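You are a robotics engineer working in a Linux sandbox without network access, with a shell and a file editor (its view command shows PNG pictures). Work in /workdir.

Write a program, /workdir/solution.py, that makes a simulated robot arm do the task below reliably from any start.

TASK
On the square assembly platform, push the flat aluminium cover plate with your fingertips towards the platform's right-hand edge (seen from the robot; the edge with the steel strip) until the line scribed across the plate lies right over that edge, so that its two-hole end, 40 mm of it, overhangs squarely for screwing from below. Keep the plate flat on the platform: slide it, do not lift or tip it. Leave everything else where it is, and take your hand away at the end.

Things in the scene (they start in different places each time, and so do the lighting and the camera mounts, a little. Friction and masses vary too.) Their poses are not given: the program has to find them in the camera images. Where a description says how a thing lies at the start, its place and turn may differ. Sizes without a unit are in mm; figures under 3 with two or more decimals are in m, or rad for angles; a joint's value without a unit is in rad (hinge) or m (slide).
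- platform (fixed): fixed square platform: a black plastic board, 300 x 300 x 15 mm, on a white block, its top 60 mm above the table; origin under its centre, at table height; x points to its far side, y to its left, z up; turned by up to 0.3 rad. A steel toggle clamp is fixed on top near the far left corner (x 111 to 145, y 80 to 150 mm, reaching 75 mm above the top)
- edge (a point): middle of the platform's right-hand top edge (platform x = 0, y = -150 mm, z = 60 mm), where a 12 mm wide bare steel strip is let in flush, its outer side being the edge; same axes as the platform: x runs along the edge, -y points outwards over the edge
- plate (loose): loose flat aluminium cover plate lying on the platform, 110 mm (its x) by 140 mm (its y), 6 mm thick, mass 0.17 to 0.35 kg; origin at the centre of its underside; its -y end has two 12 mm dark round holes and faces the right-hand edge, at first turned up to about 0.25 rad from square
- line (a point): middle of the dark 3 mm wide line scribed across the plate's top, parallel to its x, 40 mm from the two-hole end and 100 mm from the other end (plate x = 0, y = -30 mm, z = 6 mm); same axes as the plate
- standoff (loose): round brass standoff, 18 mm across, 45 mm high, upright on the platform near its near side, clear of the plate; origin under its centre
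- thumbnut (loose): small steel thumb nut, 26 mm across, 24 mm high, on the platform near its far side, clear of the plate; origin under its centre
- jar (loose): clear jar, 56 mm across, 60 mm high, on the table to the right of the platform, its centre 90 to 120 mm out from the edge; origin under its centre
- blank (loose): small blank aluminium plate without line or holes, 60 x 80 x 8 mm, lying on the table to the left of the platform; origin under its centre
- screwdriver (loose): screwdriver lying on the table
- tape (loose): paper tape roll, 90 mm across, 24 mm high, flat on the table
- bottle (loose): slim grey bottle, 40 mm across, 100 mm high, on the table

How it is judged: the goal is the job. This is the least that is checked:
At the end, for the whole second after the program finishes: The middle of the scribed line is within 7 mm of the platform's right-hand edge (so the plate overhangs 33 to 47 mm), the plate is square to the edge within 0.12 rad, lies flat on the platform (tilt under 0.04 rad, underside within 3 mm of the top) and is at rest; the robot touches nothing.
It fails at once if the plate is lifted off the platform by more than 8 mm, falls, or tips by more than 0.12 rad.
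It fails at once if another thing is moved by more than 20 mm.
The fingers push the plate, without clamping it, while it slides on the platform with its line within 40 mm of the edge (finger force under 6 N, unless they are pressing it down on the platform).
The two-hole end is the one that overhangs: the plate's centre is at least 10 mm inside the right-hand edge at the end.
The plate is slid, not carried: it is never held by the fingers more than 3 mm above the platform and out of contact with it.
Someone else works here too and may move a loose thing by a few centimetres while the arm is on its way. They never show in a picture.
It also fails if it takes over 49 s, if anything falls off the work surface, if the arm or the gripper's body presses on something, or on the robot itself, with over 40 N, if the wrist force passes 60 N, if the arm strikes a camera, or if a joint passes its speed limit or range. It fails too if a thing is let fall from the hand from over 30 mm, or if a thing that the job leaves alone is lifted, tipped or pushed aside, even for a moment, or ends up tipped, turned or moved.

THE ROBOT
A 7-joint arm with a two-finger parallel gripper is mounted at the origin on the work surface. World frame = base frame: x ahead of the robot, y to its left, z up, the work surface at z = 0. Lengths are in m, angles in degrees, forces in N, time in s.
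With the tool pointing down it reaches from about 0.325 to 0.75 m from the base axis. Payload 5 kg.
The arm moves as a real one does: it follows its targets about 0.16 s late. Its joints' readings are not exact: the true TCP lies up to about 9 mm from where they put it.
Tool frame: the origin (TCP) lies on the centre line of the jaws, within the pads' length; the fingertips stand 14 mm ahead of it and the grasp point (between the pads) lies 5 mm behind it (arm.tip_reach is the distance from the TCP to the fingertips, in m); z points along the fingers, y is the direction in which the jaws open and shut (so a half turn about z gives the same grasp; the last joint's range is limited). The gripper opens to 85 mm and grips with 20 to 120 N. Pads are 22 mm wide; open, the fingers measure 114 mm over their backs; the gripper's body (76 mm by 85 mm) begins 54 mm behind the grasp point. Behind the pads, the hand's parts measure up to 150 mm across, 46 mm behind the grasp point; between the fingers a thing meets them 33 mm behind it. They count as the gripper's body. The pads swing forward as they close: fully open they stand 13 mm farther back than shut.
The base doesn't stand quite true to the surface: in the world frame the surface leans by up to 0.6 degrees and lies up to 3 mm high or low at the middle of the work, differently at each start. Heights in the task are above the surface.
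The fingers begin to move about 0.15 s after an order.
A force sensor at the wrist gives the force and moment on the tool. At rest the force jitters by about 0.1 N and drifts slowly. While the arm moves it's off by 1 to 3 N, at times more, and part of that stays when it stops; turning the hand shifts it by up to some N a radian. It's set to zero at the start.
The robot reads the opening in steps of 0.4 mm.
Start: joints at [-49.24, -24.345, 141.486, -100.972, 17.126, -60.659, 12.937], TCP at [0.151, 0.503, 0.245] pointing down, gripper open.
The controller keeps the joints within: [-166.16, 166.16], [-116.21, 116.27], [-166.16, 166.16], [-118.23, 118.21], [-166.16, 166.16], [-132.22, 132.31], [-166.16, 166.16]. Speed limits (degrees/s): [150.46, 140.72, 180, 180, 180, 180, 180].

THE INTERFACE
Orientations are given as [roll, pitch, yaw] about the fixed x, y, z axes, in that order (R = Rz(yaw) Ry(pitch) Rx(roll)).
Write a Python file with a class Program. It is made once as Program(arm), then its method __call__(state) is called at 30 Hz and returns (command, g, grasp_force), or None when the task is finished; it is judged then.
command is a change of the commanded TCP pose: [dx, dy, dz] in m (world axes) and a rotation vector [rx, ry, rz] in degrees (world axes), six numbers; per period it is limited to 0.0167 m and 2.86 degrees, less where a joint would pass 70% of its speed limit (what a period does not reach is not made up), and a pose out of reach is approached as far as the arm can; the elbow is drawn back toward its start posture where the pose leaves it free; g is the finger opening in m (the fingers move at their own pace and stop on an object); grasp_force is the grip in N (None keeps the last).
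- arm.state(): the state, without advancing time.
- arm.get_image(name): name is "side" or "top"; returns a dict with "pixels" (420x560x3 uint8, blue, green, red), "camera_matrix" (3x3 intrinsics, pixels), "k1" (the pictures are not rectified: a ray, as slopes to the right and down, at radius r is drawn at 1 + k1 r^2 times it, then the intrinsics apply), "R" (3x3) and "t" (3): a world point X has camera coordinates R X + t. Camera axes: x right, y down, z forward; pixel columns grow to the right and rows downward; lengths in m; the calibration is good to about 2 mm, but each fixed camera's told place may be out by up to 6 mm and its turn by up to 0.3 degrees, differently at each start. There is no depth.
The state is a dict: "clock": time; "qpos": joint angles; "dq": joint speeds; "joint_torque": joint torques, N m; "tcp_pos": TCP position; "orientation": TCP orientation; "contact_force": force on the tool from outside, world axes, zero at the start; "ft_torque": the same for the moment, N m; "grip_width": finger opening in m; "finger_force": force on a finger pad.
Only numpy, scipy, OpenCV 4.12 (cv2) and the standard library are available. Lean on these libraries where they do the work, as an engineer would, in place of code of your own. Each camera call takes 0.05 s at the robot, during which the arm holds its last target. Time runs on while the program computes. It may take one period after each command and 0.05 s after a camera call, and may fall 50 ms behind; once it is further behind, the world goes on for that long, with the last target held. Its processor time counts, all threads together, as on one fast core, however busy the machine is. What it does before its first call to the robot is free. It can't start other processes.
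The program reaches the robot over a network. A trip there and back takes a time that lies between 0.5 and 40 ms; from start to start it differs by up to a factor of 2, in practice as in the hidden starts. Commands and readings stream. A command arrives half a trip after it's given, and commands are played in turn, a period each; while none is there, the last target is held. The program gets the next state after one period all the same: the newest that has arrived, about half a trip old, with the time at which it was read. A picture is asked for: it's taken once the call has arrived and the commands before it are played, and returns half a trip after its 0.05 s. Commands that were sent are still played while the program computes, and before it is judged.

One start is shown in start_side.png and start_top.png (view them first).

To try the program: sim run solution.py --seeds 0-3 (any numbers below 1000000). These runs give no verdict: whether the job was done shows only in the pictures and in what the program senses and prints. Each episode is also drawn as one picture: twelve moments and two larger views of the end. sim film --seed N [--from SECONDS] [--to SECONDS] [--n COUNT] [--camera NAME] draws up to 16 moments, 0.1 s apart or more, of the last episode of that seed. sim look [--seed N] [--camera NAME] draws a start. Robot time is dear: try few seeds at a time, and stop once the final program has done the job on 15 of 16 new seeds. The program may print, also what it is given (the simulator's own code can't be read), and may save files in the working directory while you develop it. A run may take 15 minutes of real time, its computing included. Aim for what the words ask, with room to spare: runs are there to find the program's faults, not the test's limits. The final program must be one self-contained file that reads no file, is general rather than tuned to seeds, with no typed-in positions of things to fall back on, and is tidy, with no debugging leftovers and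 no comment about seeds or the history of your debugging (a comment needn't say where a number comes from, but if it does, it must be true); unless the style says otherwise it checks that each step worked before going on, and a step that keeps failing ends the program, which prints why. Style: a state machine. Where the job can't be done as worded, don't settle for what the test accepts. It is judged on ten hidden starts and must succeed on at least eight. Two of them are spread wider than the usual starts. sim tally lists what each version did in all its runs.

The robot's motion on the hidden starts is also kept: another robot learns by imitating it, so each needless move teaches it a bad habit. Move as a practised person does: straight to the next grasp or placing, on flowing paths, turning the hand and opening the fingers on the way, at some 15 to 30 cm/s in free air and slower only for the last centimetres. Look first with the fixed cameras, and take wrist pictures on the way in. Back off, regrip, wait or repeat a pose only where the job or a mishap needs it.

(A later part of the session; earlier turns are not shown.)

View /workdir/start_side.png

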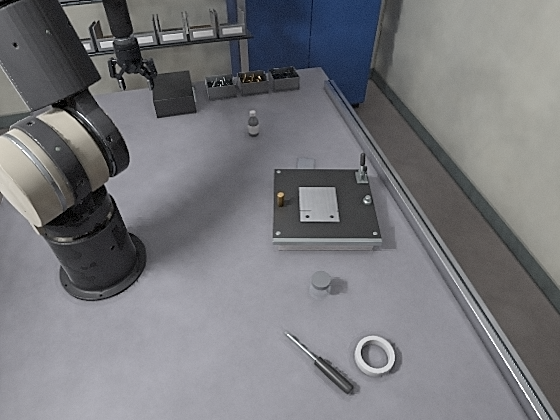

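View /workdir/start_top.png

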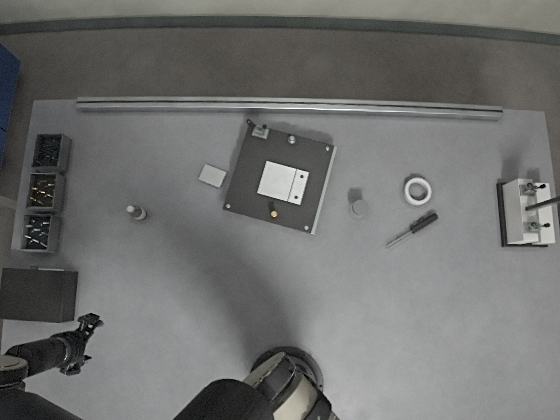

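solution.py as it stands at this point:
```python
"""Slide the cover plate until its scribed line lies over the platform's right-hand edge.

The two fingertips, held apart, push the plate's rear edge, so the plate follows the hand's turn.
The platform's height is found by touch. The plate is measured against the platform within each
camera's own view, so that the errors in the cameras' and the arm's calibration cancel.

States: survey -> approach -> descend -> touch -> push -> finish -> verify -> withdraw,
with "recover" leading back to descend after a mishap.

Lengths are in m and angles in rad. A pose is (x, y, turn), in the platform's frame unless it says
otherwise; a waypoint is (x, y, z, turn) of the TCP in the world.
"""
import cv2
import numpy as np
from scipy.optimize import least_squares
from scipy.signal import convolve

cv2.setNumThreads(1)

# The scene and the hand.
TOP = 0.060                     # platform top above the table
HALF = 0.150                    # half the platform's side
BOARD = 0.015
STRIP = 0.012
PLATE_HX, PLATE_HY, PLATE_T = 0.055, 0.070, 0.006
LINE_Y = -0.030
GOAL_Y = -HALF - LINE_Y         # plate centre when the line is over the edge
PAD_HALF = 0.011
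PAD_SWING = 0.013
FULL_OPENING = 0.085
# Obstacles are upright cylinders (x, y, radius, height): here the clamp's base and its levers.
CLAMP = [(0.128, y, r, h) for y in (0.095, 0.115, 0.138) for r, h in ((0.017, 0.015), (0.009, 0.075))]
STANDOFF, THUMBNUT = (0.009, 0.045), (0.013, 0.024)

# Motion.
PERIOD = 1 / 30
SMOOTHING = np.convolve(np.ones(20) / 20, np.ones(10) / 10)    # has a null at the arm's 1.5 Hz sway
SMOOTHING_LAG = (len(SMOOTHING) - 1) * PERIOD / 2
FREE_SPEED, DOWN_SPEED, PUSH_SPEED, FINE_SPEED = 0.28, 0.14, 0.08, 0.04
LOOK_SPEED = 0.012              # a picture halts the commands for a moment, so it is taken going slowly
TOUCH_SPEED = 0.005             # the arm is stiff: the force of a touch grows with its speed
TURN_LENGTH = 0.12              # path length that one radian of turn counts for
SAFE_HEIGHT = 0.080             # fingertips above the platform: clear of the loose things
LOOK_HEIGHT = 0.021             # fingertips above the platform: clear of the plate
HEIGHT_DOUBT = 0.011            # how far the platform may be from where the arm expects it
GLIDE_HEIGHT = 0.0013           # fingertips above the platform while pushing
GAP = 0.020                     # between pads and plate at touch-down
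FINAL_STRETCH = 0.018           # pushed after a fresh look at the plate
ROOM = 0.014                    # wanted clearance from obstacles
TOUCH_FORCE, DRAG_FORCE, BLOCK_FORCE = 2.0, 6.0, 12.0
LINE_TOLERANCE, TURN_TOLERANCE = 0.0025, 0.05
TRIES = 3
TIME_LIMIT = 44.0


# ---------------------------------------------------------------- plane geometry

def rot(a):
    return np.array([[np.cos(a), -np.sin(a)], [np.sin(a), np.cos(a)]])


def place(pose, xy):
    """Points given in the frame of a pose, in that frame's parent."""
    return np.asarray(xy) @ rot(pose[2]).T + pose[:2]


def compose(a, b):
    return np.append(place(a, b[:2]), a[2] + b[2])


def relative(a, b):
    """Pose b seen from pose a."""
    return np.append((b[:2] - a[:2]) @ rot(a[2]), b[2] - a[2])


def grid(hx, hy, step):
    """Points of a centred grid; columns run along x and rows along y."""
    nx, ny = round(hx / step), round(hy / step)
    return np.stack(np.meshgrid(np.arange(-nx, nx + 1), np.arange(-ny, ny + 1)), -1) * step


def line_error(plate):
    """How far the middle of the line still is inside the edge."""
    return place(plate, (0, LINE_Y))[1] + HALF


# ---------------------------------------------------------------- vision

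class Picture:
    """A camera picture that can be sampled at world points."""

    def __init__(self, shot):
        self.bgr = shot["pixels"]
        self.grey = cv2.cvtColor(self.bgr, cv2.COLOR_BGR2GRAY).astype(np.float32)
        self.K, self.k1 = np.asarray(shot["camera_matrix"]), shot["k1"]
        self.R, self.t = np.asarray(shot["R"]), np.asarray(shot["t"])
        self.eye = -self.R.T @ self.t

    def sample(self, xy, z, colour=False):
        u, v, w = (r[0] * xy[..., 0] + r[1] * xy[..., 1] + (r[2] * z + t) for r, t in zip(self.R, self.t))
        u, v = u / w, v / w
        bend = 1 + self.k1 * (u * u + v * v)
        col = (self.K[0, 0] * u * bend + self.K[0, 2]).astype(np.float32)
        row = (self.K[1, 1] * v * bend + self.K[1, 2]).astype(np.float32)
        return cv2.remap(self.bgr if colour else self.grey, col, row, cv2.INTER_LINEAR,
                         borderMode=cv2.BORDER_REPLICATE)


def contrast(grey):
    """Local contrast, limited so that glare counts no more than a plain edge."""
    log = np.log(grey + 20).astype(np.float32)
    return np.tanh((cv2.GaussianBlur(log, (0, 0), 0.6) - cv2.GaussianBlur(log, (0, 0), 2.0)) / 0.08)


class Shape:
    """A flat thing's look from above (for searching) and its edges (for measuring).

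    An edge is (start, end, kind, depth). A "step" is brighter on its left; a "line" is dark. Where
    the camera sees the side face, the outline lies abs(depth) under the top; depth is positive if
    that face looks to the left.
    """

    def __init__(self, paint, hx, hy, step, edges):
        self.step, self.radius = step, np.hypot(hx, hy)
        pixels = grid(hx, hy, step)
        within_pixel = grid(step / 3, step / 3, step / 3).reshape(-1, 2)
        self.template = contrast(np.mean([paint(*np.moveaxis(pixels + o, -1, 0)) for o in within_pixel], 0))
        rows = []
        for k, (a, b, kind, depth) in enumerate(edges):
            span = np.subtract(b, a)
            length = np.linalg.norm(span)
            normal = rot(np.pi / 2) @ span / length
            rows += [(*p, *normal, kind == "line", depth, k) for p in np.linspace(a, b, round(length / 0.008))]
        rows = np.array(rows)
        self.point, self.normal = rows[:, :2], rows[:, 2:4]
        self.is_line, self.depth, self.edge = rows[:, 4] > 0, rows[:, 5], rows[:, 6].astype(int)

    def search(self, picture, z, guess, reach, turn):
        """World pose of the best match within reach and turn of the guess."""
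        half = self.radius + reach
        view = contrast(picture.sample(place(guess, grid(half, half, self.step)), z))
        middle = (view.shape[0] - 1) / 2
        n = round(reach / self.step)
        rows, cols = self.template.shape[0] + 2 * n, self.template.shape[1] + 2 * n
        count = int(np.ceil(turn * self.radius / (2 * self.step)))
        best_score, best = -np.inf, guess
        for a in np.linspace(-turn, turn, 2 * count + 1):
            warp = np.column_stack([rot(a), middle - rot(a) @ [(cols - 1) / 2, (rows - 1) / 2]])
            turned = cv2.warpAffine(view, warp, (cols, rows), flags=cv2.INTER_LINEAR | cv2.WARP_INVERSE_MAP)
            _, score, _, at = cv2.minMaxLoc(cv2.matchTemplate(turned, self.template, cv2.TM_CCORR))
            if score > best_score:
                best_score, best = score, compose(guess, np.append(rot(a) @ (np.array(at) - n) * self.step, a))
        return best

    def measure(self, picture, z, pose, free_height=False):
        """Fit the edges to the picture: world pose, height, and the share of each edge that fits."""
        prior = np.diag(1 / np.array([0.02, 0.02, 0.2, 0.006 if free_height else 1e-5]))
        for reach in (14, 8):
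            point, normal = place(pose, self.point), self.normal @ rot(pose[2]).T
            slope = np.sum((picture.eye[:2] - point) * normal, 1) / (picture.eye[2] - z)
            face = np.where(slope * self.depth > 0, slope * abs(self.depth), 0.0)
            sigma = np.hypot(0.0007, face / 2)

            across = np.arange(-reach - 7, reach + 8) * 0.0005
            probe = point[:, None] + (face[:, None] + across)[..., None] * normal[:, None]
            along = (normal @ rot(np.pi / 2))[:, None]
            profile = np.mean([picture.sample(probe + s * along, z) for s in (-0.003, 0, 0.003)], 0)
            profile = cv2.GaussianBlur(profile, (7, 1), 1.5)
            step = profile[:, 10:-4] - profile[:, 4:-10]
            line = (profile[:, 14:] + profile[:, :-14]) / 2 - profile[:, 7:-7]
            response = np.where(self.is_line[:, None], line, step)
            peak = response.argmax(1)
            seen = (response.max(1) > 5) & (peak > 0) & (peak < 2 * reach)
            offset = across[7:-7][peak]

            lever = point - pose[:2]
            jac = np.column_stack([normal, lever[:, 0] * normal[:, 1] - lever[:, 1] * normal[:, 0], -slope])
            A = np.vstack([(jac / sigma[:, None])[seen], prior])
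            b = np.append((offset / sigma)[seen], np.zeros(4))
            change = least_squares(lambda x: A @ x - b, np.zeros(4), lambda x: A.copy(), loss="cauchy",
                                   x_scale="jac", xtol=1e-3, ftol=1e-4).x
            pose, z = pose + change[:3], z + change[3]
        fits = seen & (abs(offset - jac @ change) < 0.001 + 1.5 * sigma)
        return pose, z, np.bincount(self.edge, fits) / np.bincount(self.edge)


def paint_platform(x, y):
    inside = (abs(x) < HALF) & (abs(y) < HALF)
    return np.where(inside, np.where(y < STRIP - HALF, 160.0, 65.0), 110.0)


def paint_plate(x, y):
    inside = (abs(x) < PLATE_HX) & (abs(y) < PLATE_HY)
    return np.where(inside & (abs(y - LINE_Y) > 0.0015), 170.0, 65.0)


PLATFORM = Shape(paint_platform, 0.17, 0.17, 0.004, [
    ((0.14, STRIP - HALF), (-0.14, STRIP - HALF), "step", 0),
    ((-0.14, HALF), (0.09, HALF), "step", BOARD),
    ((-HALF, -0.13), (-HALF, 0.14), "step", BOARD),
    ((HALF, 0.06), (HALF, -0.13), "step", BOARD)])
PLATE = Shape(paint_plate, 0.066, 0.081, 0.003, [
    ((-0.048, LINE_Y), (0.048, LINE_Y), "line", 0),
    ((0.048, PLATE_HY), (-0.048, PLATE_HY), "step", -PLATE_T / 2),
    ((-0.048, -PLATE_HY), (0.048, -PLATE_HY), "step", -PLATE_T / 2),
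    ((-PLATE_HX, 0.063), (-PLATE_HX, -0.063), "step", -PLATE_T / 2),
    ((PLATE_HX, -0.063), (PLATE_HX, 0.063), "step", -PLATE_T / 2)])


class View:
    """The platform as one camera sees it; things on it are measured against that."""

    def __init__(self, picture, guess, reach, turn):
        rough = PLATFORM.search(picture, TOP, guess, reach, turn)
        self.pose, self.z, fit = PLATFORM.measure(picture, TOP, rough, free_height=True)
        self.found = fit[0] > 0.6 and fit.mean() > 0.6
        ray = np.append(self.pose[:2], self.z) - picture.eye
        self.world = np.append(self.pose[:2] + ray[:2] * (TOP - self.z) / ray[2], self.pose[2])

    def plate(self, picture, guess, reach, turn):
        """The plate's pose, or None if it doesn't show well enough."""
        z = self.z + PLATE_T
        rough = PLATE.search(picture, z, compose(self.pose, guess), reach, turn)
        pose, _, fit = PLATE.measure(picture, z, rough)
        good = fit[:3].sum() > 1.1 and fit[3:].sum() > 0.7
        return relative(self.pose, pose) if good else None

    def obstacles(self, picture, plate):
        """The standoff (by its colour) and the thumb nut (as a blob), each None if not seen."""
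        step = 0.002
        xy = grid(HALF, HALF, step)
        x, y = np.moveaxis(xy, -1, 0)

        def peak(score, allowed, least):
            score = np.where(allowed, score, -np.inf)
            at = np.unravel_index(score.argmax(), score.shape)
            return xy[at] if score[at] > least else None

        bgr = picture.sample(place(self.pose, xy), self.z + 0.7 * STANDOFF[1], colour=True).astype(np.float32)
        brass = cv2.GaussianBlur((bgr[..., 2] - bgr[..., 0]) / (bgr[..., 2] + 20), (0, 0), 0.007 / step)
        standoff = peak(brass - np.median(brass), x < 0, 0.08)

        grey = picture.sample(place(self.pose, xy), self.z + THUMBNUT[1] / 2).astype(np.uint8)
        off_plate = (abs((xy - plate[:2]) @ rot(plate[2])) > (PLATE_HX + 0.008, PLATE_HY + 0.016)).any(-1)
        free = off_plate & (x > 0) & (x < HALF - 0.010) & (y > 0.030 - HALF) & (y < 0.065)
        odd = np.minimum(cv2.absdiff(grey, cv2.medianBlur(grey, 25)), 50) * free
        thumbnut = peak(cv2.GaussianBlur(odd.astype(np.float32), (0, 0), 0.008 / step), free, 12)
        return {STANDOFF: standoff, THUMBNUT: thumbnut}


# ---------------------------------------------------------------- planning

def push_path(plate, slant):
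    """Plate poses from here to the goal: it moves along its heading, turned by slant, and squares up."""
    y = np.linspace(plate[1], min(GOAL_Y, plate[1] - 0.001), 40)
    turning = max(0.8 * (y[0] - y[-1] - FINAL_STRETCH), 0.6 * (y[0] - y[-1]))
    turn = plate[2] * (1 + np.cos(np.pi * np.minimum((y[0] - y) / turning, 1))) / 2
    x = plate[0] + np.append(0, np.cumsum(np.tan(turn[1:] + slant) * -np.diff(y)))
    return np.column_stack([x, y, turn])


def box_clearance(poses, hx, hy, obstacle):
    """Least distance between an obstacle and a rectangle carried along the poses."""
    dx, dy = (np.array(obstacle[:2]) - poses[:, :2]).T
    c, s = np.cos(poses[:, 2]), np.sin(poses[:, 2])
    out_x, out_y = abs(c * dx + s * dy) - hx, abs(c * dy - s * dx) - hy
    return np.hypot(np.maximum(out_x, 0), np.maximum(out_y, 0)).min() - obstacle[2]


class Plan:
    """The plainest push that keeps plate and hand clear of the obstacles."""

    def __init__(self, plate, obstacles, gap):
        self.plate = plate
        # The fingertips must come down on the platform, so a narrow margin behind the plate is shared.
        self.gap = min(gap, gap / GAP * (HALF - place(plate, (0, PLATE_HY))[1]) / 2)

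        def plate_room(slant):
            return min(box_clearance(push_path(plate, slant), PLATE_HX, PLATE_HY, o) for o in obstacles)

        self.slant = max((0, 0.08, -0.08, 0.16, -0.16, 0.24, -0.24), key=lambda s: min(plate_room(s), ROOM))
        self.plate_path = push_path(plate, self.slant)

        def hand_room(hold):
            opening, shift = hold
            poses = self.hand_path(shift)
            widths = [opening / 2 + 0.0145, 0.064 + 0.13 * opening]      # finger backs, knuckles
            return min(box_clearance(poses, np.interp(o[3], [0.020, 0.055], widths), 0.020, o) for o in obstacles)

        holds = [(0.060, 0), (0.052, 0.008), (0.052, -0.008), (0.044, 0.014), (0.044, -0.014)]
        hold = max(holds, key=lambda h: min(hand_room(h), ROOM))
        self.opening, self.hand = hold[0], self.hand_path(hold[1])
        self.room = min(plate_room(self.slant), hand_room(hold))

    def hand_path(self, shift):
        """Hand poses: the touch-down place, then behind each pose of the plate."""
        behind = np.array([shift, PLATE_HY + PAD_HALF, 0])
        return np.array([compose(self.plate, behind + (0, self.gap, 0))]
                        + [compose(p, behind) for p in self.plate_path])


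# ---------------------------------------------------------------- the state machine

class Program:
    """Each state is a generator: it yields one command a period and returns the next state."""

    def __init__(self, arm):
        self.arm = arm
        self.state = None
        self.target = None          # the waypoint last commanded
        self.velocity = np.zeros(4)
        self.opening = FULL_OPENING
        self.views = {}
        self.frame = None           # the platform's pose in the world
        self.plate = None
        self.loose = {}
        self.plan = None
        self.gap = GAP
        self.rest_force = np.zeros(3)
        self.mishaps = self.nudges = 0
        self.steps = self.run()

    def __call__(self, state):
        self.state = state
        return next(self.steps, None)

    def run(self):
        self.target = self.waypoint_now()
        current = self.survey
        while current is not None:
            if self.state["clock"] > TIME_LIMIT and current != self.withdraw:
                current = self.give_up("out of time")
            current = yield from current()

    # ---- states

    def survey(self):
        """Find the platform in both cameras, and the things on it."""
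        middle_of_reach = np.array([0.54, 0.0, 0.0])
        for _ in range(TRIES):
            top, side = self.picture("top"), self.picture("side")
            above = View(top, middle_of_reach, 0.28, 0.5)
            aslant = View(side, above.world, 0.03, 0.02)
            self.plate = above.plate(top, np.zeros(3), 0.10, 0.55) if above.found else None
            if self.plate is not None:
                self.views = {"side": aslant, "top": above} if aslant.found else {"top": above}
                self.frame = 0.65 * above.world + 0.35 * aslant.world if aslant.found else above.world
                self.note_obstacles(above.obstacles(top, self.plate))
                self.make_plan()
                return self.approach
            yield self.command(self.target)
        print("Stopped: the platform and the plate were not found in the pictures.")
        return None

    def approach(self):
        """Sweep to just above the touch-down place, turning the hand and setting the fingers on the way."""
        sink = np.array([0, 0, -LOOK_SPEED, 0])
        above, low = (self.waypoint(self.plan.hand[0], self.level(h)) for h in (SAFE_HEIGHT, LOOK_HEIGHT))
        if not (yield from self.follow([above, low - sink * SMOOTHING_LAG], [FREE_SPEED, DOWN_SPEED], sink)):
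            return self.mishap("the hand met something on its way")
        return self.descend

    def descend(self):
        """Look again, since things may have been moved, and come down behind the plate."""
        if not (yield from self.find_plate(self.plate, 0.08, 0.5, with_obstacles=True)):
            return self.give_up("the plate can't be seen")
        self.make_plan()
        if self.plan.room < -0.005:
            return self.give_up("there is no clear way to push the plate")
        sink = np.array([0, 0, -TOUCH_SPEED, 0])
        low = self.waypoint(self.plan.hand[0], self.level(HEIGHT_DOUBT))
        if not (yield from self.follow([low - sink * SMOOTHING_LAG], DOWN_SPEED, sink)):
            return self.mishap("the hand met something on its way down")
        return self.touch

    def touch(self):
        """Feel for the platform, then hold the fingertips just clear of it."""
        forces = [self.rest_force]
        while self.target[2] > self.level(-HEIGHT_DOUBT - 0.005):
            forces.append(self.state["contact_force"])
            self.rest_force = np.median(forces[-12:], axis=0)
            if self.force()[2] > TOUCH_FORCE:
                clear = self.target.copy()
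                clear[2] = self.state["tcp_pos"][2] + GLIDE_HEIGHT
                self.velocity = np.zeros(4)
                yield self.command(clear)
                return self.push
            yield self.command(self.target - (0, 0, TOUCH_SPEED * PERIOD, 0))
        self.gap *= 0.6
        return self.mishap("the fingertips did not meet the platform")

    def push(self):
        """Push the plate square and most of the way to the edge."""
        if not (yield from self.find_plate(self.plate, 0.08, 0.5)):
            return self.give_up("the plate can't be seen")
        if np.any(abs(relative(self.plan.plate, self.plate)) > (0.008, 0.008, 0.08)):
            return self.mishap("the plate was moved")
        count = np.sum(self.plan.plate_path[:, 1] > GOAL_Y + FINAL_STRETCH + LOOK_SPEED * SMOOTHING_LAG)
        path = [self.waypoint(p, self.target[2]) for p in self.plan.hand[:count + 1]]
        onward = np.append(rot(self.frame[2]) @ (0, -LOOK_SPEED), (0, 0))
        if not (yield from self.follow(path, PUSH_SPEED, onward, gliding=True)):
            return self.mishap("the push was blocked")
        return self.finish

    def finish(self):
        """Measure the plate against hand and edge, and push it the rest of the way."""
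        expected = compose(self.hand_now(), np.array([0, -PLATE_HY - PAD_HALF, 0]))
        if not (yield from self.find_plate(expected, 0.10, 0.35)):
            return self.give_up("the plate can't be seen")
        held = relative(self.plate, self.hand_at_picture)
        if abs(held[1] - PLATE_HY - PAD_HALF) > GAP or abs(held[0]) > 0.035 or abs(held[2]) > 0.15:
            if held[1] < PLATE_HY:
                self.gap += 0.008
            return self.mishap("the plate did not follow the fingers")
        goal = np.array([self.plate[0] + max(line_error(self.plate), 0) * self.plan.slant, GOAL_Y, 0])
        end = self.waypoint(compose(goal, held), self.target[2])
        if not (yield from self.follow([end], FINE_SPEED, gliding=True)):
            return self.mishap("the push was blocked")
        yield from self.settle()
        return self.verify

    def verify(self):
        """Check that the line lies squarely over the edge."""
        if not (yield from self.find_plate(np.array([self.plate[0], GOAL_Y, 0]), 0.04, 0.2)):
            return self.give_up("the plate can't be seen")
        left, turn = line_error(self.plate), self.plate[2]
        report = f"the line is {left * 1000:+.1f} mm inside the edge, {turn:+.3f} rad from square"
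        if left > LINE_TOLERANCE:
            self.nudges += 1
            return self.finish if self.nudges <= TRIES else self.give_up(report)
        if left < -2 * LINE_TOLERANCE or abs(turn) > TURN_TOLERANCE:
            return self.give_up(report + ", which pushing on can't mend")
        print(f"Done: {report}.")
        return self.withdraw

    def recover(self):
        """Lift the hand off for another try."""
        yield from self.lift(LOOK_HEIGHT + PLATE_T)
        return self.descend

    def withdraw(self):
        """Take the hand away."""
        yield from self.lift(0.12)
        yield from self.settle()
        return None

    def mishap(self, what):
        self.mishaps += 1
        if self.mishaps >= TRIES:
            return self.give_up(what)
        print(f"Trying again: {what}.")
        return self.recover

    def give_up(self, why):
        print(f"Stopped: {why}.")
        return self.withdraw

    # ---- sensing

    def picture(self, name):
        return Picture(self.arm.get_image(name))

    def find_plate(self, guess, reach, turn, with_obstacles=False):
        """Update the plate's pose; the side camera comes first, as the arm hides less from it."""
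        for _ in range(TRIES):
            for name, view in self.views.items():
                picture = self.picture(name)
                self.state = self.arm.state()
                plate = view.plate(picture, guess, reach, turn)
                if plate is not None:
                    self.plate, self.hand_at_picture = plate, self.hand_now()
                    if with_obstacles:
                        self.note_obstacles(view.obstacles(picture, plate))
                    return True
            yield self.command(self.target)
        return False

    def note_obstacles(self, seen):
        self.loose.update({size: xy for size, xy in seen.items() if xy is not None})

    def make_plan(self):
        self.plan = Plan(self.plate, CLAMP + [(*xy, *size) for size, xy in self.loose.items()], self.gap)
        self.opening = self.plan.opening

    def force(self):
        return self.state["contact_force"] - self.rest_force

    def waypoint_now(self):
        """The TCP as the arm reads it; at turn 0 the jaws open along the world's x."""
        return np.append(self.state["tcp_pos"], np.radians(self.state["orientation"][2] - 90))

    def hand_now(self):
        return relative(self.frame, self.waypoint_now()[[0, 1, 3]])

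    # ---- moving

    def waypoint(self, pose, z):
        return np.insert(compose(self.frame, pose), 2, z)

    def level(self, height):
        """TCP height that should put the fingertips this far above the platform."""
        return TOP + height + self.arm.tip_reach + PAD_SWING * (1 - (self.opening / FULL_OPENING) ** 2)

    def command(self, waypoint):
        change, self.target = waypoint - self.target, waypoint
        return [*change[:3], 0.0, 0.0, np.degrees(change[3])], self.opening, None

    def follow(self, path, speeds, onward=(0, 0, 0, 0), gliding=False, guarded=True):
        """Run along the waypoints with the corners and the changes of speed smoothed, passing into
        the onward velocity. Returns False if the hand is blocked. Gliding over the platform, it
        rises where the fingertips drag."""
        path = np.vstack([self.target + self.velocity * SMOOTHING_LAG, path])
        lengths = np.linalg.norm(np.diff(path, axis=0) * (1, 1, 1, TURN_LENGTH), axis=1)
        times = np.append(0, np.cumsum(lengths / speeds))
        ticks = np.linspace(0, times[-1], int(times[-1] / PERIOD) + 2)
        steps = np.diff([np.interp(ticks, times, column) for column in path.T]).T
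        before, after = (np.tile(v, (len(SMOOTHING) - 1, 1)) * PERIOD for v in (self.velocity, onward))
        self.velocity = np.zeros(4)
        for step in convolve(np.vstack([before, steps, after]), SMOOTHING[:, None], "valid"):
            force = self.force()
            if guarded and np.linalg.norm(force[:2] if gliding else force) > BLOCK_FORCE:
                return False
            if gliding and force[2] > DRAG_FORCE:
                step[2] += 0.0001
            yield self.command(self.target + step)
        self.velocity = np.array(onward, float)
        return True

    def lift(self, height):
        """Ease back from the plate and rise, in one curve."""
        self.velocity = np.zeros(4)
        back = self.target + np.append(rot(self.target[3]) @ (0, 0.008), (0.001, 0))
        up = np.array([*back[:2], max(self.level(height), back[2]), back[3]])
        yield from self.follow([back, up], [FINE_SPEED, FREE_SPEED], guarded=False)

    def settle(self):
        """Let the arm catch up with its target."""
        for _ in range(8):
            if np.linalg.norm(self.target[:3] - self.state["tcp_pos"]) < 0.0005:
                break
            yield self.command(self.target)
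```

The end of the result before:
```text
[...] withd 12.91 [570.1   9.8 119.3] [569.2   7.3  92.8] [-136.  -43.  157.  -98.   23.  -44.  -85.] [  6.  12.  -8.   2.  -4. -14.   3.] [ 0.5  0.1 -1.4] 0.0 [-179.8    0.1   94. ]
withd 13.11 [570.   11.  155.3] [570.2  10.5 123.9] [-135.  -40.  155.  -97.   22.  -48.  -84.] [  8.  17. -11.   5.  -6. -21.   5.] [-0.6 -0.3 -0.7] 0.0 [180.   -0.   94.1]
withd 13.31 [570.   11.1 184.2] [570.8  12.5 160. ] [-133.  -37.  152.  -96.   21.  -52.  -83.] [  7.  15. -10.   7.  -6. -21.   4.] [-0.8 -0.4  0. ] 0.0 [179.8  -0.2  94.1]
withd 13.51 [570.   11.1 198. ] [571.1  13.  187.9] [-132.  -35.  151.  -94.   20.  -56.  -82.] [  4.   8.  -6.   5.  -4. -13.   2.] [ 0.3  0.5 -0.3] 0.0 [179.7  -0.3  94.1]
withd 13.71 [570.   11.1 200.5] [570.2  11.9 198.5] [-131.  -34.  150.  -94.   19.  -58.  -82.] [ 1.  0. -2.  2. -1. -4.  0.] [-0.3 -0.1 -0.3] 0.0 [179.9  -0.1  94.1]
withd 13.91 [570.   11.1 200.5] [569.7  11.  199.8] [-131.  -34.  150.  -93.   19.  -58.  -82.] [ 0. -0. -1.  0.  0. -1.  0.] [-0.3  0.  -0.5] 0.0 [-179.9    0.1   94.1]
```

```bash
cd /workdir; cat > kin.py <<'E'
import pickle,glob,numpy as np,itertools
from scipy.spatial.transform import Rotation as Ro
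np.set_printoptions(precision=4,suppress=True,linewidth=200)
S=[s for f in glob.glob('data/r_*.pkl') for n,s,t in pickle.load(open(f,'rb'))['tr'][::3]]
Q=np.radians([s['qpos'] for s in S]);P=np.array([s['tcp_pos'] for s in S]);R=Ro.from_euler('xyz',[s['orientation'] for s in S],degrees=True)
res=[]
for sg in itertools.product([1,-1],repeat=7):
  for b in (0,90,180,270):
    r=Ro.from_euler('z',b,degrees=True)
    for i in range(7): r=r*Ro.from_euler('zy'[i%2],sg[i]*Q[::10,i:i+1])
    d=r.inv()*R[::10]; res.append(((d*d.mean().inv()).magnitude().std()+(d*d.mean().inv()).magnitude().mean(),sg,b,d.mean().as_euler('xyz',degrees=True)))
res.sort(key=lambda x:x[0]);print(*res[:6],sep='\n')
_,sg,b,_=res[0]
r=Ro.from_euler('z',np.full((len(Q),1),b),degrees=True);A=[r.as_matrix()[:,:,2:]]
for i in range(7):
    r=r*Ro.from_euler('zy'[i%2],sg[i]*Q[:,i:i+1]);m=r.as_matrix()
    A.append(m[:,:,[0,1]] if i%2==0 and i<6 else m[:,:,[0,2]] if i<6 else m[:,:,[0,1]])
A=np.concatenate(A,2).reshape(-1,15);x=np.linalg.lstsq(A,P.ravel(),rcond=1e-6)[0];print(x,np.std(A@x-P.ravel()))
E
python3 kin.py
```

```text
(np.float64(7.150665613364856e-16), (1, 1, 1, -1, 1, -1, 1), 0, array([   0.    ,    0.    , -179.9875]))
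(np.float64(7.689445106927901e-16), (1, -1, 1, 1, 1, 1, 1), 180, array([0.    , 0.    , 0.0125]))
(np.float64(0.006794680014470489), (1, 1, 1, -1, 1, -1, 1), 90, array([  0.1005,  -0.0256, -89.9879]))
(np.float64(0.00679468001447056), (1, 1, 1, -1, 1, -1, 1), 270, array([-0.0256, -0.1005, 90.0129]))
(np.float64(0.006794680014470663), (1, -1, 1, 1, 1, 1, 1), 270, array([ 0.1005, -0.0256, 90.0121]))
(np.float64(0.006794680014470698), (1, -1, 1, 1, 1, 1, 1), 90, array([ -0.0256,  -0.1005, -89.9871]))
[ 0.3626 -0.      0.1105  0.      0.4212 -0.     -0.0957  0.      0.3402 -0.     -0.0692  0.      0.3589 -0.     -0.    ] 4.980284671694549e-16
```

```bash
cd /workdir; cat > fk.py <<'E'
import numpy as np
from scipy.spatial.transform import Rotation as Ro
sg=(1,1,1,-1,1,-1,1);off=[(0,.1105,0),(0,0,.4212),(0,-.0957,0),(0,0,.3402),(0,-.0692,0),(0,0,.3589),(0,0,0)]
lim=np.radians([166.16,116.2,166.16,118.2,166.16,132.2,166.16]);q0=np.radians([-49.24,-24.345,141.486,-100.972,17.126,-60.659,12.937])
def Rm(i,a):
    c,s=np.cos(a),np.sin(a)
    return np.array([[c,-s,0],[s,c,0],[0,0,1]]) if i%2==0 else np.array([[c,0,s],[0,1,0],[-s,0,c]])
def fk(q):
    R=np.eye(3);p=np.array([0,0,.3626]);ax=[];o=[]
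    for i in range(7):
        ax.append(sg[i]*R[:,2-i%2]);o.append(p);R=R@Rm(i,sg[i]*q[i]);p=p+R@off[i]
    ax=np.array(ax);J=np.vstack([np.cross(ax,p-np.array(o)).T,ax.T])
    return p,R@Rm(0,np.pi),J
def ik(q,p,R,n=3):
    for _ in range(n):
        pp,RR,J=fk(q);e=np.append(p-pp,Ro.from_matrix(R@RR.T).as_rotvec())
        Ji=np.linalg.pinv(J);q=q+Ji@e+(np.eye(7)-Ji@J)@(q0-q)*.02
    return q
def Rt(turn,lean): return Rm(0,turn)@Ro.from_euler('x',lean).as_matrix()@Ro.from_euler('xyz',[180,0,90],degrees=True).as_matrix()
if __name__=='__main__':
  print(fk(q0)[0],Ro.from_matrix(fk(q0)[1]).as_euler('xyz',degrees=True))
  for lean in (0,-10,-20,10,20):
    print('lean',lean)
    for y in (.3,.2,.1,0,-.1,-.2):
        row=[]
        for x in (.36,.4,.44,.48,.52,.66,.70,.74):
            q=q0.copy();p0=fk(q0)[0]
            for s in np.linspace(0,1,25): 
                a=(1-s)*np.arctan2(p0[1],p0[0])+s*np.arctan2(y,x);r=(1-s)*.525+s*np.hypot(x,y)
                q=ik(q,np.array([r*np.cos(a),r*np.sin(a),.245-.168*s]),Rt(0,np.radians(lean)*s))
            row.append('%5.0f/%4.0f'%tuple(np.degrees(q[[3,2]])))
        print(y,*row,sep='\t')
E
python3 fk.py
```

```text
[0.151064   0.50275705 0.24529472] [1.79998700e+02 3.37754736e-03 7.32911500e+01]
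lean 0
0.3	 -120/ 163	 -113/ 163	 -106/ 163	  -99/ 163	  -91/ 163	  -56/ 162	  -41/ 162	  -17/ 162
0.2	 -132/ 164	 -125/ 164	 -117/ 164	 -109/ 164	 -101/ 164	  -68/ 163	  -55/ 163	  -39/ 162
0.1	 -140/ 166	 -132/ 165	 -124/ 165	 -116/ 165	 -107/ 165	  -74/ 164	  -62/ 163	  -48/ 163
0	 -144/ 167	 -135/ 167	 -126/ 166	 -118/ 166	 -109/ 165	  -76/ 164	  -64/ 164	  -51/ 163
-0.1	 -141/ 168	 -132/ 167	 -124/ 167	 -116/ 166	 -107/ 166	  -74/ 165	  -62/ 164	  -48/ 164
-0.2	 -132/ 168	 -125/ 168	 -117/ 167	 -109/ 167	 -101/ 166	  -68/ 165	  -55/ 164	  -39/ 164
lean -10
0.3	 -112/ 159	 -106/ 159	 -100/ 159	  -92/ 159	  -85/ 159	  -47/ 158	  -28/ 158	   80/   3
0.2	 -127/ 159	 -120/ 159	 -113/ 159	 -105/ 159	  -97/ 159	  -63/ 159	  -50/ 159	  -31/ 159
0.1	 -138/ 160	 -130/ 159	 -123/ 159	 -115/ 159	 -106/ 159	  -73/ 159	  -61/ 159	  -45/ 159
0	 -146/ 160	 -137/ 160	 -128/ 159	 -120/ 159	 -111/ 160	  -78/ 160	  -66/ 159	  -52/ 159
-0.1	 -148/ 160	 -138/ 160	 -130/ 160	 -121/ 160	 -112/ 160	  -78/ 160	  -67/ 160	  -53/ 160
-0.2	 -143/ 160	 -134/ 160	 -126/ 160	 -117/ 161	 -109/ 161	  -75/ 161	  -63/ 160	  -48/ 160
lean -20
0.3	 -104/ 157	  -98/ 157	  -92/ 157	  -84/ 157	  -76/ 156	  -33/ 156	   16/ 192	 1522/ 716
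0.2	 -120/ 158	 -114/ 157	 -107/ 157	 -100/ 156	  -92/ 156	  -57/ 156	  -41/ 156	   -5/ 159
0.1	 -133/ 158	 -126/ 157	 -119/ 156	 -111/ 156	 -103/ 156	  -70/ 156	  -57/ 156	  -40/ 155
0	 -144/ 158	 -136/ 156	 -128/ 156	 -120/ 156	 -111/ 156	  -78/ 156	  -66/ 156	  -51/ 155
-0.1	 -150/ 156	 -141/ 155	 -132/ 155	 -124/ 155	 -115/ 155	  -81/ 156	  -69/ 156	  -55/ 156
-0.2	 -150/ 153	 -141/ 153	 -132/ 154	 -123/ 154	 -114/ 155	  -80/ 156	  -68/ 156	  -54/ 156
lean 10
0.3	 -125/ 171	 -118/ 171	 -111/ 170	 -103/ 170	  -95/ 169	  -62/ 167	  -49/ 166	  -32/ 166
0.2	 -134/ 175	 -126/ 174	 -118/ 172	 -111/ 172	 -102/ 171	  -70/ 168	  -58/ 167	  -44/ 167
0.1	 -138/ 178	 -130/ 176	 -122/ 174	 -114/ 173	 -106/ 172	  -73/ 169	  -62/ 168	  -48/ 167
0	 -137/ 178	 -129/ 176	 -121/ 174	 -113/ 173	 -105/ 172	  -73/ 169	  -61/ 168	  -47/ 168
-0.1	 -131/ 176	 -124/ 175	 -116/ 173	 -109/ 172	 -101/ 172	  -68/ 169	  -56/ 168	  -41/ 168
-0.2	 -121/ 173	 -115/ 173	 -108/ 172	 -100/ 171	  -92/ 171	  -59/ 169	  -45/ 168	  -26/ 167
lean 20
0.3	 -127/ 187	 -120/ 185	 -112/ 182	 -105/ 181	  -97/ 179	  -65/ 174	  -53/ 172	  -38/ 171
0.2	 -132/ 193	 -124/ 189	 -117/ 185	 -109/ 183	 -101/ 180	  -70/ 175	  -59/ 173	  -45/ 172
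0.1	 -132/ 192	 -125/ 188	 -118/ 185	 -110/ 182	 -102/ 180	  -71/ 175	  -60/ 174	  -46/ 172
0	 -129/ 186	 -122/ 184	 -115/ 182	 -107/ 180	 -100/ 178	  -68/ 174	  -57/ 173	  -42/ 172
-0.1	 -122/ 180	 -115/ 179	 -108/ 178	 -101/ 177	  -93/ 176	  -61/ 173	  -48/ 172	  -32/ 171
-0.2	 -111/ 175	 -105/ 175	  -98/ 174	  -91/ 174	  -83/ 174	  -49/ 172	  -33/ 171	    2/ 173
```

```bash
cd /workdir; cat > sm.py <<'E'
from fk import *
np.set_printoptions(precision=0,suppress=True,linewidth=200)
def go(x,y,z,lean):
    q=q0.copy();p0=fk(q0)[0]
    for s in np.linspace(0,1,25): 
        a=(1-s)*np.arctan2(p0[1],p0[0])+s*np.arctan2(y,x);r=(1-s)*.525+s*np.hypot(x,y)
        q=ik(q,np.array([r*np.cos(a),r*np.sin(a),.245+(z-.245)*s]),Rt(0,np.radians(lean)*s))
    return q
for lean in (0,-20,-35):
  qq=go(.43,.1,.077,lean);p,R,_=fk(qq);print('lean',lean)
  for d in (1,-1):
    q=qq.copy();prev=np.array([0,0,d,0,0,0,0.])
    for k in range(150):
        pp,RR,J=fk(q);n=np.linalg.svd(J)[2][-1];n*=np.sign(n@prev);prev=n
        q=q+.02*n+np.linalg.pinv(J)@np.append(p-pp,Ro.from_matrix(R@RR.T).as_rotvec())
        if k%15==0 and (d<0 or k<50):print(d,np.degrees(q))
E
python3 sm.py
cat solution.py - > reach.py <<'E'

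_B=Program
class Program(_B):
    def survey(s):
        yield from s.follow([np.array([.42,.38,.23,0]),np.array([.52,.12,.18,0])],.25)
        for r in (.48,.46,.44,.42,.40,.38):
            yield from s.follow([np.array([r*.974,r*.226,.18,0])],.05); yield from s.settle()
            print(r,s.target[:3].round(4),s.state['tcp_pos'].round(4),s.state['orientation'].round(1).tolist(),s.state['qpos'].round(0))
E
sim run reach.py --seeds 1
```

```text
lean 0
1 [-118.  -29.  166. -126.   16.  -26.  -55.]
1 [-124.  -28.  174. -126.    6.  -26.  -45.]
1 [-131.  -27.  183. -126.   -3.  -28.  -36.]
1 [-139.  -26.  192. -125.  -11.  -30.  -28.]
-1 [-117.  -30.  165. -126.   17.  -26.  -56.]
-1 [-113.  -33.  157. -125.   27.  -27.  -67.]
-1 [-109.  -36.  150. -124.   37.  -30.  -78.]
-1 [-107.  -40.  143. -122.   46.  -33.  -88.]
-1 [-105.  -45.  135. -121.   56.  -37.  -99.]
-1 [-103.  -52.  128. -120.   64.  -43. -108.]
-1 [-102.  -59.  120. -119.   72.  -51. -116.]
-1 [-102.  -67.  113. -118.   79.  -60. -122.]
-1 [-103.  -76.  106. -118.   85.  -70. -127.]
-1 [-104.  -86.   98. -117.   90.  -81. -130.]
lean -20
1 [-102.  -40.  157. -121.    7.  -38.  -38.]
1 [-108.  -37.  166. -121.   -2.  -40.  -29.]
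1 [-115.  -35.  176. -120.  -10.  -43.  -20.]
1 [-123.  -33.  186. -119.  -17.  -47.  -14.]
-1 [-101.  -41.  156. -121.    8.  -38.  -39.]
-1 [ -98.  -45.  148. -120.   18.  -38.  -50.]
-1 [ -95.  -50.  142. -118.   28.  -39.  -61.]
-1 [ -93.  -56.  135. -117.   37.  -42.  -71.]
-1 [ -91.  -62.  128. -115.   47.  -46.  -81.]
-1 [ -91.  -69.  121. -114.   56.  -51.  -90.]
-1 [ -91.  -77.  114. -112.   64.  -58.  -98.]
-1 [ -91.  -85.  106. -111.   71.  -67. -105.]
-1 [ -93.  -94.   98. -110.   78.  -76. -110.]
-1 [ -95. -102.   90. -109.   83.  -86. -114.]
lean -35
1 [ -97.  -51.  156. -113.    4.  -50.  -31.]
1 [-103.  -47.  165. -113.   -5.  -53.  -22.]
1 [-110.  -44.  175. -112.  -12.  -57.  -14.]
1 [-118.  -42.  186. -110.  -19.  -62.   -8.]
-1 [ -97.  -52.  155. -113.    5.  -50.  -33.]
-1 [ -93.  -57.  147. -112.   14.  -49.  -42.]
-1 [ -90.  -63.  139. -111.   24.  -50.  -53.]
-1 [ -88.  -69.  132. -109.   33.  -52.  -63.]
-1 [ -86.  -76.  125. -108.   43.  -56.  -72.]
-1 [ -86.  -84.  118. -106.   51.  -61.  -81.]
-1 [ -86.  -92.  110. -105.   60.  -68.  -89.]
-1 [ -87. -100.  102. -104.   67.  -75.  -95.]
-1 [ -89. -108.   93. -102.   74.  -84. -100.]
-1 [ -92. -115.   83. -101.   79.  -93. -104.]
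seed 1: ran (14.7 s)
  peaks (forces smoothed over 0.04 s; joint_speed as a share of its limit): {'wrist_N': 0.64, 'joint_speed': 0.27}
  printed:
    0.48 [0.4675 0.1085 0.18  ] [0.4679 0.1083 0.1802] [180.0, 0.0, 90.0] [-107.  -23.  145. -115.   18.  -47.  -63.]
    0.46 [0.448 0.104 0.18 ] [0.4491 0.1056 0.181 ] [179.9, -0.3, 90.1] [ -98.  -27.  131. -118.   28.  -47.  -73.]
    0.44 [0.4286 0.0994 0.18  ] [0.4302 0.1013 0.181 ] [179.9, -0.2, 90.1] [ -94.  -40.  115. -118.   47.  -53.  -95.]
    0.42 [0.4091 0.0949 0.18  ] [0.4109 0.0971 0.1811] [179.9, -0.3, 90.2] [ -95.  -57.  100. -118.   64.  -67. -115.]
    0.4 [0.3896 0.0904 0.18  ] [0.3912 0.0922 0.1813] [179.9, -0.2, 90.3] [-103.  -81.   81. -118.   78.  -93. -132.]
    0.38 [0.3701 0.0859 0.18  ] [0.371 0.087 0.181] [-180.0, -0.1, 90.3] [-115. -100.   62. -118.   86. -119. -142.]
seed 1 drawn, picture: /workdir/pics/film_22_1.png
1 run
```

```bash
cd /workdir; cat > edlib.py <<'E'
s=open('solution.py').read()
def rep(a,b):
    global s
    assert s.count(a)==1,a
    s=s.replace(a,b)
def between(a,b,new):
    global s
    i=s.index(a);j=s.index(b,i) if b else len(s)
    s=s[:i]+new+s[j:]
def save(): open('solution.py','w').write(s)
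E
cat > ed.py <<'E'
from edlib import *
rep('import cv2\n','from collections import deque\n\nimport cv2\n')
rep("TURN_LENGTH = 0.12 ",'''NEAR_RADIUS = 0.495             # nearer the base the elbow is at its limit and has to swing aside ...
NEAR_SPEED = 0.025              # ... which takes a lot of joint motion
ARM_LAG = 5                     # periods by which the arm follows its target
TURN_LENGTH = 0.12 ''')
rep("        self.velocity = np.zeros(4)\n        self.opening","        self.sent = deque(maxlen=ARM_LAG)      # the latest changes to it\n        self.velocity = np.zeros(4)\n        self.glide_z = None\n        self.opening")
rep('''        if not (yield from self.follow([above, low - sink * SMOOTHING_LAG], [FREE_SPEED, DOWN_SPEED], sink)):
''','''        sweep = np.linspace(self.target, above, 21)[1:]
        radius = np.hypot(sweep[:, 0], sweep[:, 1])
        least = np.linspace(NEAR_RADIUS, min(NEAR_RADIUS, radius[-1]), len(sweep))
        sweep[:, :2] *= np.maximum(least / radius, 1)[:, None]
        path, speeds = [*sweep, low - sink * SMOOTHING_LAG], [FREE_SPEED] * len(sweep) + [DOWN_SPEED]
        if not (yield from self.follow(path, speeds, sink)):
''')
rep('''                clear = self.target.copy()
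                clear[2] = self.state["tcp_pos"][2] + GLIDE_HEIGHT
                self.velocity = np.zeros(4)
                yield self.command(clear)
''','''                self.glide_z = self.state["tcp_pos"][2] + GLIDE_HEIGHT
                self.velocity = np.zeros(4)
                yield self.command((0, 0, self.glide_z - self.target[2], 0))
''')
rep("self.command(self.target - (0, 0, TOUCH_SPEED * PERIOD, 0))","self.command((0, 0, -TOUCH_SPEED * PERIOD, 0))")
rep("self.command(self.target + step)","self.command(step)")
import edlib
edlib.s=edlib.s.replace("self.command(self.target)","self.command()")
rep("self.follow(path, PUSH_SPEED, onward, gliding=True)","self.follow(path, self.limited(path, PUSH_SPEED), onward, gliding=True)")
rep("self.follow([end], FINE_SPEED, gliding=True)","self.follow([end], self.limited([end], FINE_SPEED), gliding=True)")
between("    def command","    def follow",'''    def command(self, change=(0, 0, 0, 0)):
        """Shift the target. The controller drops what it can't reach, so at low speed the tally of the
        target is drawn towards what the readings say it is."""
        if len(self.sent) == ARM_LAG and np.abs(self.sent).max(0)[:3].max() < FINE_SPEED * PERIOD:
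            self.target = self.target + 0.15 * (self.waypoint_now() + np.sum(self.sent, axis=0) - self.target)
        self.sent.append(change)
        self.target = self.target + change
        return [*change[:3], 0.0, 0.0, np.degrees(change[3])], self.opening, None

    @staticmethod
    def limited(path, speed):
        return np.array([speed if np.hypot(*p[:2]) > NEAR_RADIUS else NEAR_SPEED for p in path])

''')
rep('''            if gliding and force[2] > DRAG_FORCE:
                step[2] += 0.0001
''','''            if gliding:
                rise = 0.0001 if force[2] > DRAG_FORCE else 0.0
                self.glide_z += rise
                step[2] = rise + 0.03 * (self.glide_z - self.state["tcp_pos"][2])
''')
save()
E
python3 ed.py
python3 - <<'E'
s=open('/workdir/hook.txt').read()
s=s.replace("z=[t[2][2] for t in s.log['tr'] if t[0]=='push']","G=[t[1] for t in s.log['tr'] if t[0] in('push','finish')][12:]; z=[g['tcp_pos'][2] for g in G]")
s=s.replace("if z: print(' touch dz %.1f rise %.1f'%((z[0]-GLIDE_HEIGHT-s.level(0))*1e3,(z[-1]-z[0])*1e3),name)","if z: print(' touch dz %.1f zrange %.1f..%.1f rise %.1f Fz %.1f ff %.1f j4 %.0f'%((s.z0-GLIDE_HEIGHT-s.level(0))*1e3,(min(z)-s.z0)*1e3,(max(z)-s.z0)*1e3,(s.glide_z-s.z0)*1e3,max(g['contact_force'][2] for g in G),max(g['finger_force'] for g in G),min(g['qpos'][3] for g in G)),name)")
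s=s.replace("s.cur=n;","s.cur=n; s.z0=s.glide_z if n=='push' else getattr(s,'z0',0);")
s=s.replace("_Base = Program","_Base = Program; np.set_printoptions(suppress=True)")
open('/workdir/hook.txt','w').write(s)
E
cat solution.py hook.txt > dbg.py; sim run dbg.py --seeds 6-13 | grep -v drawn
```

```text
seed 6: ran (14.94 s)
  peaks (forces smoothed over 0.04 s; joint_speed as a share of its limit): {'wrist_N': 15.16, 'joint_speed': 0.3}
  printed:
     plan [14.6 -8.1 -4.8] [array([-126.,  -60.]), array([126., -88.])] slant 0 open 0.06 room 24 gap 20
     descend t=3.98 plate [14.5 -7.5 -5. ] held [  0.1 101.3   0.2] side
     plan [14.5 -7.5 -5. ] [array([-128.,  -62.]), array([126., -94.])] slant 0 open 0.06 room 23 gap 20
     push t=8.11 plate [14.5 -7.5 -4.7] held [  0.6 100.4  -0.3] side
     finish t=10.46 plate [ 10.2 -97.8  -0.2] held [ 0.8 80.9  0.3] side
     verify t=11.84 plate [  10.4 -120.7   -0.2] held [ 0.4 81.7  0.4] side
    Done: the line is -0.7 mm inside the edge, -0.004 rad from square.
     touch dz -3.9 zrange -0.1..0.8 rise 0.2 Fz 1.5 ff 0.6 j4 -73 r_659_-24
seed 7: ran (15.71 s)
  peaks (forces smoothed over 0.04 s; joint_speed as a share of its limit): {'wrist_N': 16.62, 'joint_speed': 0.29}
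  printed:
     plan [-8.8  7.1  9.1] [array([-128.,   -8.]), array([128., -56.])] slant 0 open 0.06 room 52 gap 20
     descend t=2.78 plate [-8.7  8.5  9. ] held [ -0.7 100.6   0.2] side
     plan [-8.7  8.5  9. ] [array([-126.,   -8.]), array([128., -48.])] slant 0 open 0.06 room 50 gap 20
     push t=7.03 plate [-8.7  8.5  9. ] held [  0.4 100.5  -0.1] side
     finish t=11.03 plate [  -3.3 -100.8    0.1] held [ 1.4 83.8 -0.1] side
     verify t=12.54 plate [  -2.3 -118.3   -0.8] held [-0.3 84.1  0.9] side
    Done: the line is +1.7 mm inside the edge, -0.015 rad from square.
     touch dz -4.2 zrange 0.1..0.7 rise 0.3 Fz 4.8 ff 2.1 j4 -118 r_445_182
seed 8: ran (14.34 s)
  peaks (forces smoothed over 0.04 s; joint_speed as a share of its limit): {'wrist_N': 15.08, 'joint_speed': 0.28}
  printed:
     plan [  9.8 -24.3  -3.5] [array([-134.,   -2.]), array([122., -66.])] slant 0 open 0.06 room 30 gap 20
     descend t=3.32 plate [ 11.1 -23.6  -3.5] held [ -1.5 101.8   0.1] side
     plan [ 11.1 -23.6  -3.5] [array([-136.,   -6.]), array([122., -72.])] slant 0 open 0.06 room 29 gap 20
     push t=7.94 plate [ 11.1 -23.7  -3.5] held [  0.1 100.7  -0. ] side
     finish t=10.09 plate [   7.7 -106.4   -0.4] held [ 0.6 88.3  0.5] side
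     verify t=11.24 plate [   7.5 -120.6   -0.3] held [ 0.5 89.1  0.7] side
    Done: the line is -0.6 mm inside the edge, -0.005 rad from square.
     touch dz -6.2 zrange -0.1..0.7 rise 0.2 Fz 1.2 ff 0.3 j4 -81 r_604_200
seed 9: stopped at 10.65 s: the force at the wrist passed 60 N (10.65 s)
  peaks (forces smoothed over 0.04 s; joint_speed as a share of its limit): {'wrist_N': 60.59, 'joint_speed': 0.41}
  printed:
     plan [ 5.4  9.8 11.9] [array([-136.,  -12.]), array([124., -88.])] slant 0 open 0.06 room 35 gap 20
     descend t=3.62 plate [ 6.1 10.2 12.2] held [ 10.4 100.1  -0.2] side
     plan [ 6.1 10.2 12.2] [array([-134.,  -12.]), array([126., -84.])] slant 0 open 0.06 room 36 gap 20
     push t=8.93 plate [ 6.  10.3 12.3] held [ 4.9 99.6 -0.1] side
    Trying again: the push was blocked.
seed 10: ran (14.41 s)
  peaks (forces smoothed over 0.04 s; joint_speed as a share of its limit): {'wrist_N': 15.25, 'joint_speed': 0.3}
  printed:
     plan [ -2.4 -40.5   9.7] [array([-130.,   74.]), array([124., -14.])] slant 0 open 0.06 room 36 gap 20
     descend t=3.65 plate [ -1.8 -40.3   9.5] held [ -0.8 102.    0.2] side
     plan [ -1.8 -40.3   9.5] [array([-132.,   76.]), array([128.,  -6.])] slant 0 open 0.06 room 39 gap 20
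     push t=7.97 plate [ -1.7 -40.1   9.6] held [  0.1 100.4  -0.1] side
     finish t=9.98 plate [  -0.2 -100.7   -0.5] held [ 1.6 82.1  0.5] side
     verify t=11.28 plate [  -0.  -119.7    0.2] held [ 2.  82.3  0.3] side
    Done: the line is +0.3 mm inside the edge, +0.004 rad from square.
     touch dz -4.7 zrange -0.2..1.2 rise 0.3 Fz 0.8 ff 0.3 j4 -86 r_624_68
seed 11: ran (17.74 s)
  peaks (forces smoothed over 0.04 s; joint_speed as a share of its limit): {'wrist_N': 22.47, 'joint_speed': 0.29}
  printed:
     plan [-15.1  11.  -10.6] [array([-126.,   20.]), array([126.,  -4.])] slant 0 open 0.06 room 30 gap 20
     descend t=3.08 plate [-15.4  11.9 -10.6] held [  0. 101.   0.] side
     plan [-15.4  11.9 -10.6] [array([-128.,   26.]), array([124., -12.])] slant 0 open 0.06 room 32 gap 20
     push t=8.63 plate [-15.4  11.8 -10.7] held [  0.4 100.7   0. ] side
     finish t=13.16 plate [ -24.1 -103.6   -1.1] held [ 0.4 86.1  1.2] side
     verify t=14.61 plate [ -24.1 -120.5    0.7] held [ 1.  86.   0.7] side
    Done: the line is -0.5 mm inside the edge, +0.013 rad from square.
     touch dz -10.8 zrange -0.2..0.9 rise 1.6 Fz 12.8 ff 5.4 j4 -118 r_462_131
seed 12: ran (14.47 s)
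  peaks (forces smoothed over 0.04 s; joint_speed as a share of its limit): {'wrist_N': 14.95, 'joint_speed': 0.3}
  printed:
     plan [ -7.4 -35.  -10.9] [array([-128.,   56.]), array([126., -78.])] slant 0 open 0.06 room 40 gap 20
     descend t=3.88 plate [ -8.8 -33.9  -9.6] held [  3.9 101.1  -1.3] side
     plan [ -8.8 -33.9  -9.6] [array([-128.,   54.]), array([126., -82.])] slant 0 open 0.06 room 42 gap 20
     push t=7.91 plate [ -8.6 -33.9  -9.6] held [  0.1 100.4  -0. ] side
     finish t=10.03 plate [-10.3 -97.1  -0.5] held [-3.8 78.3  0.5] side
     verify t=11.41 plate [ -11.3 -120.5    0.1] held [-2.5 78.9  0.4] side
    Done: the line is -0.5 mm inside the edge, +0.002 rad from square.
     touch dz -3.2 zrange -0.2..0.8 rise 0.2 Fz 6.3 ff 2.7 j4 -84 r_651_28
seed 13: ran (15.57 s)
  peaks (forces smoothed over 0.04 s; joint_speed as a share of its limit): {'wrist_N': 27.63, 'joint_speed': 0.3}
  printed:
     plan [-17.2  11.6 -14.2] [array([-126.,   78.]), array([128., -78.])] slant 0 open 0.06 room 37 gap 20
     descend t=3.58 plate [-16.1  12.4 -13.9] held [ -0.4 100.9  -0.3] side
     plan [-16.1  12.4 -13.9] [array([-124.,   74.]), array([128., -80.])] slant 0 open 0.06 room 35 gap 20
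     push t=8.33 plate [-16.1  12.4 -13.9] held [  0.2 100.4  -0.1] side
     finish t=11.06 plate [-26.4 -99.3  -0.2] held [-0.8 80.   0.2] side
     verify t=12.41 plate [ -26.  -120.3   -0.1] held [-1.  80.4  0.3] side
    Done: the line is -0.3 mm inside the edge, -0.002 rad from square.
     touch dz -6.8 zrange 0.1..0.8 rise 0.3 Fz 1.0 ff 0.4 j4 -111 r_541_-5
8 run
```

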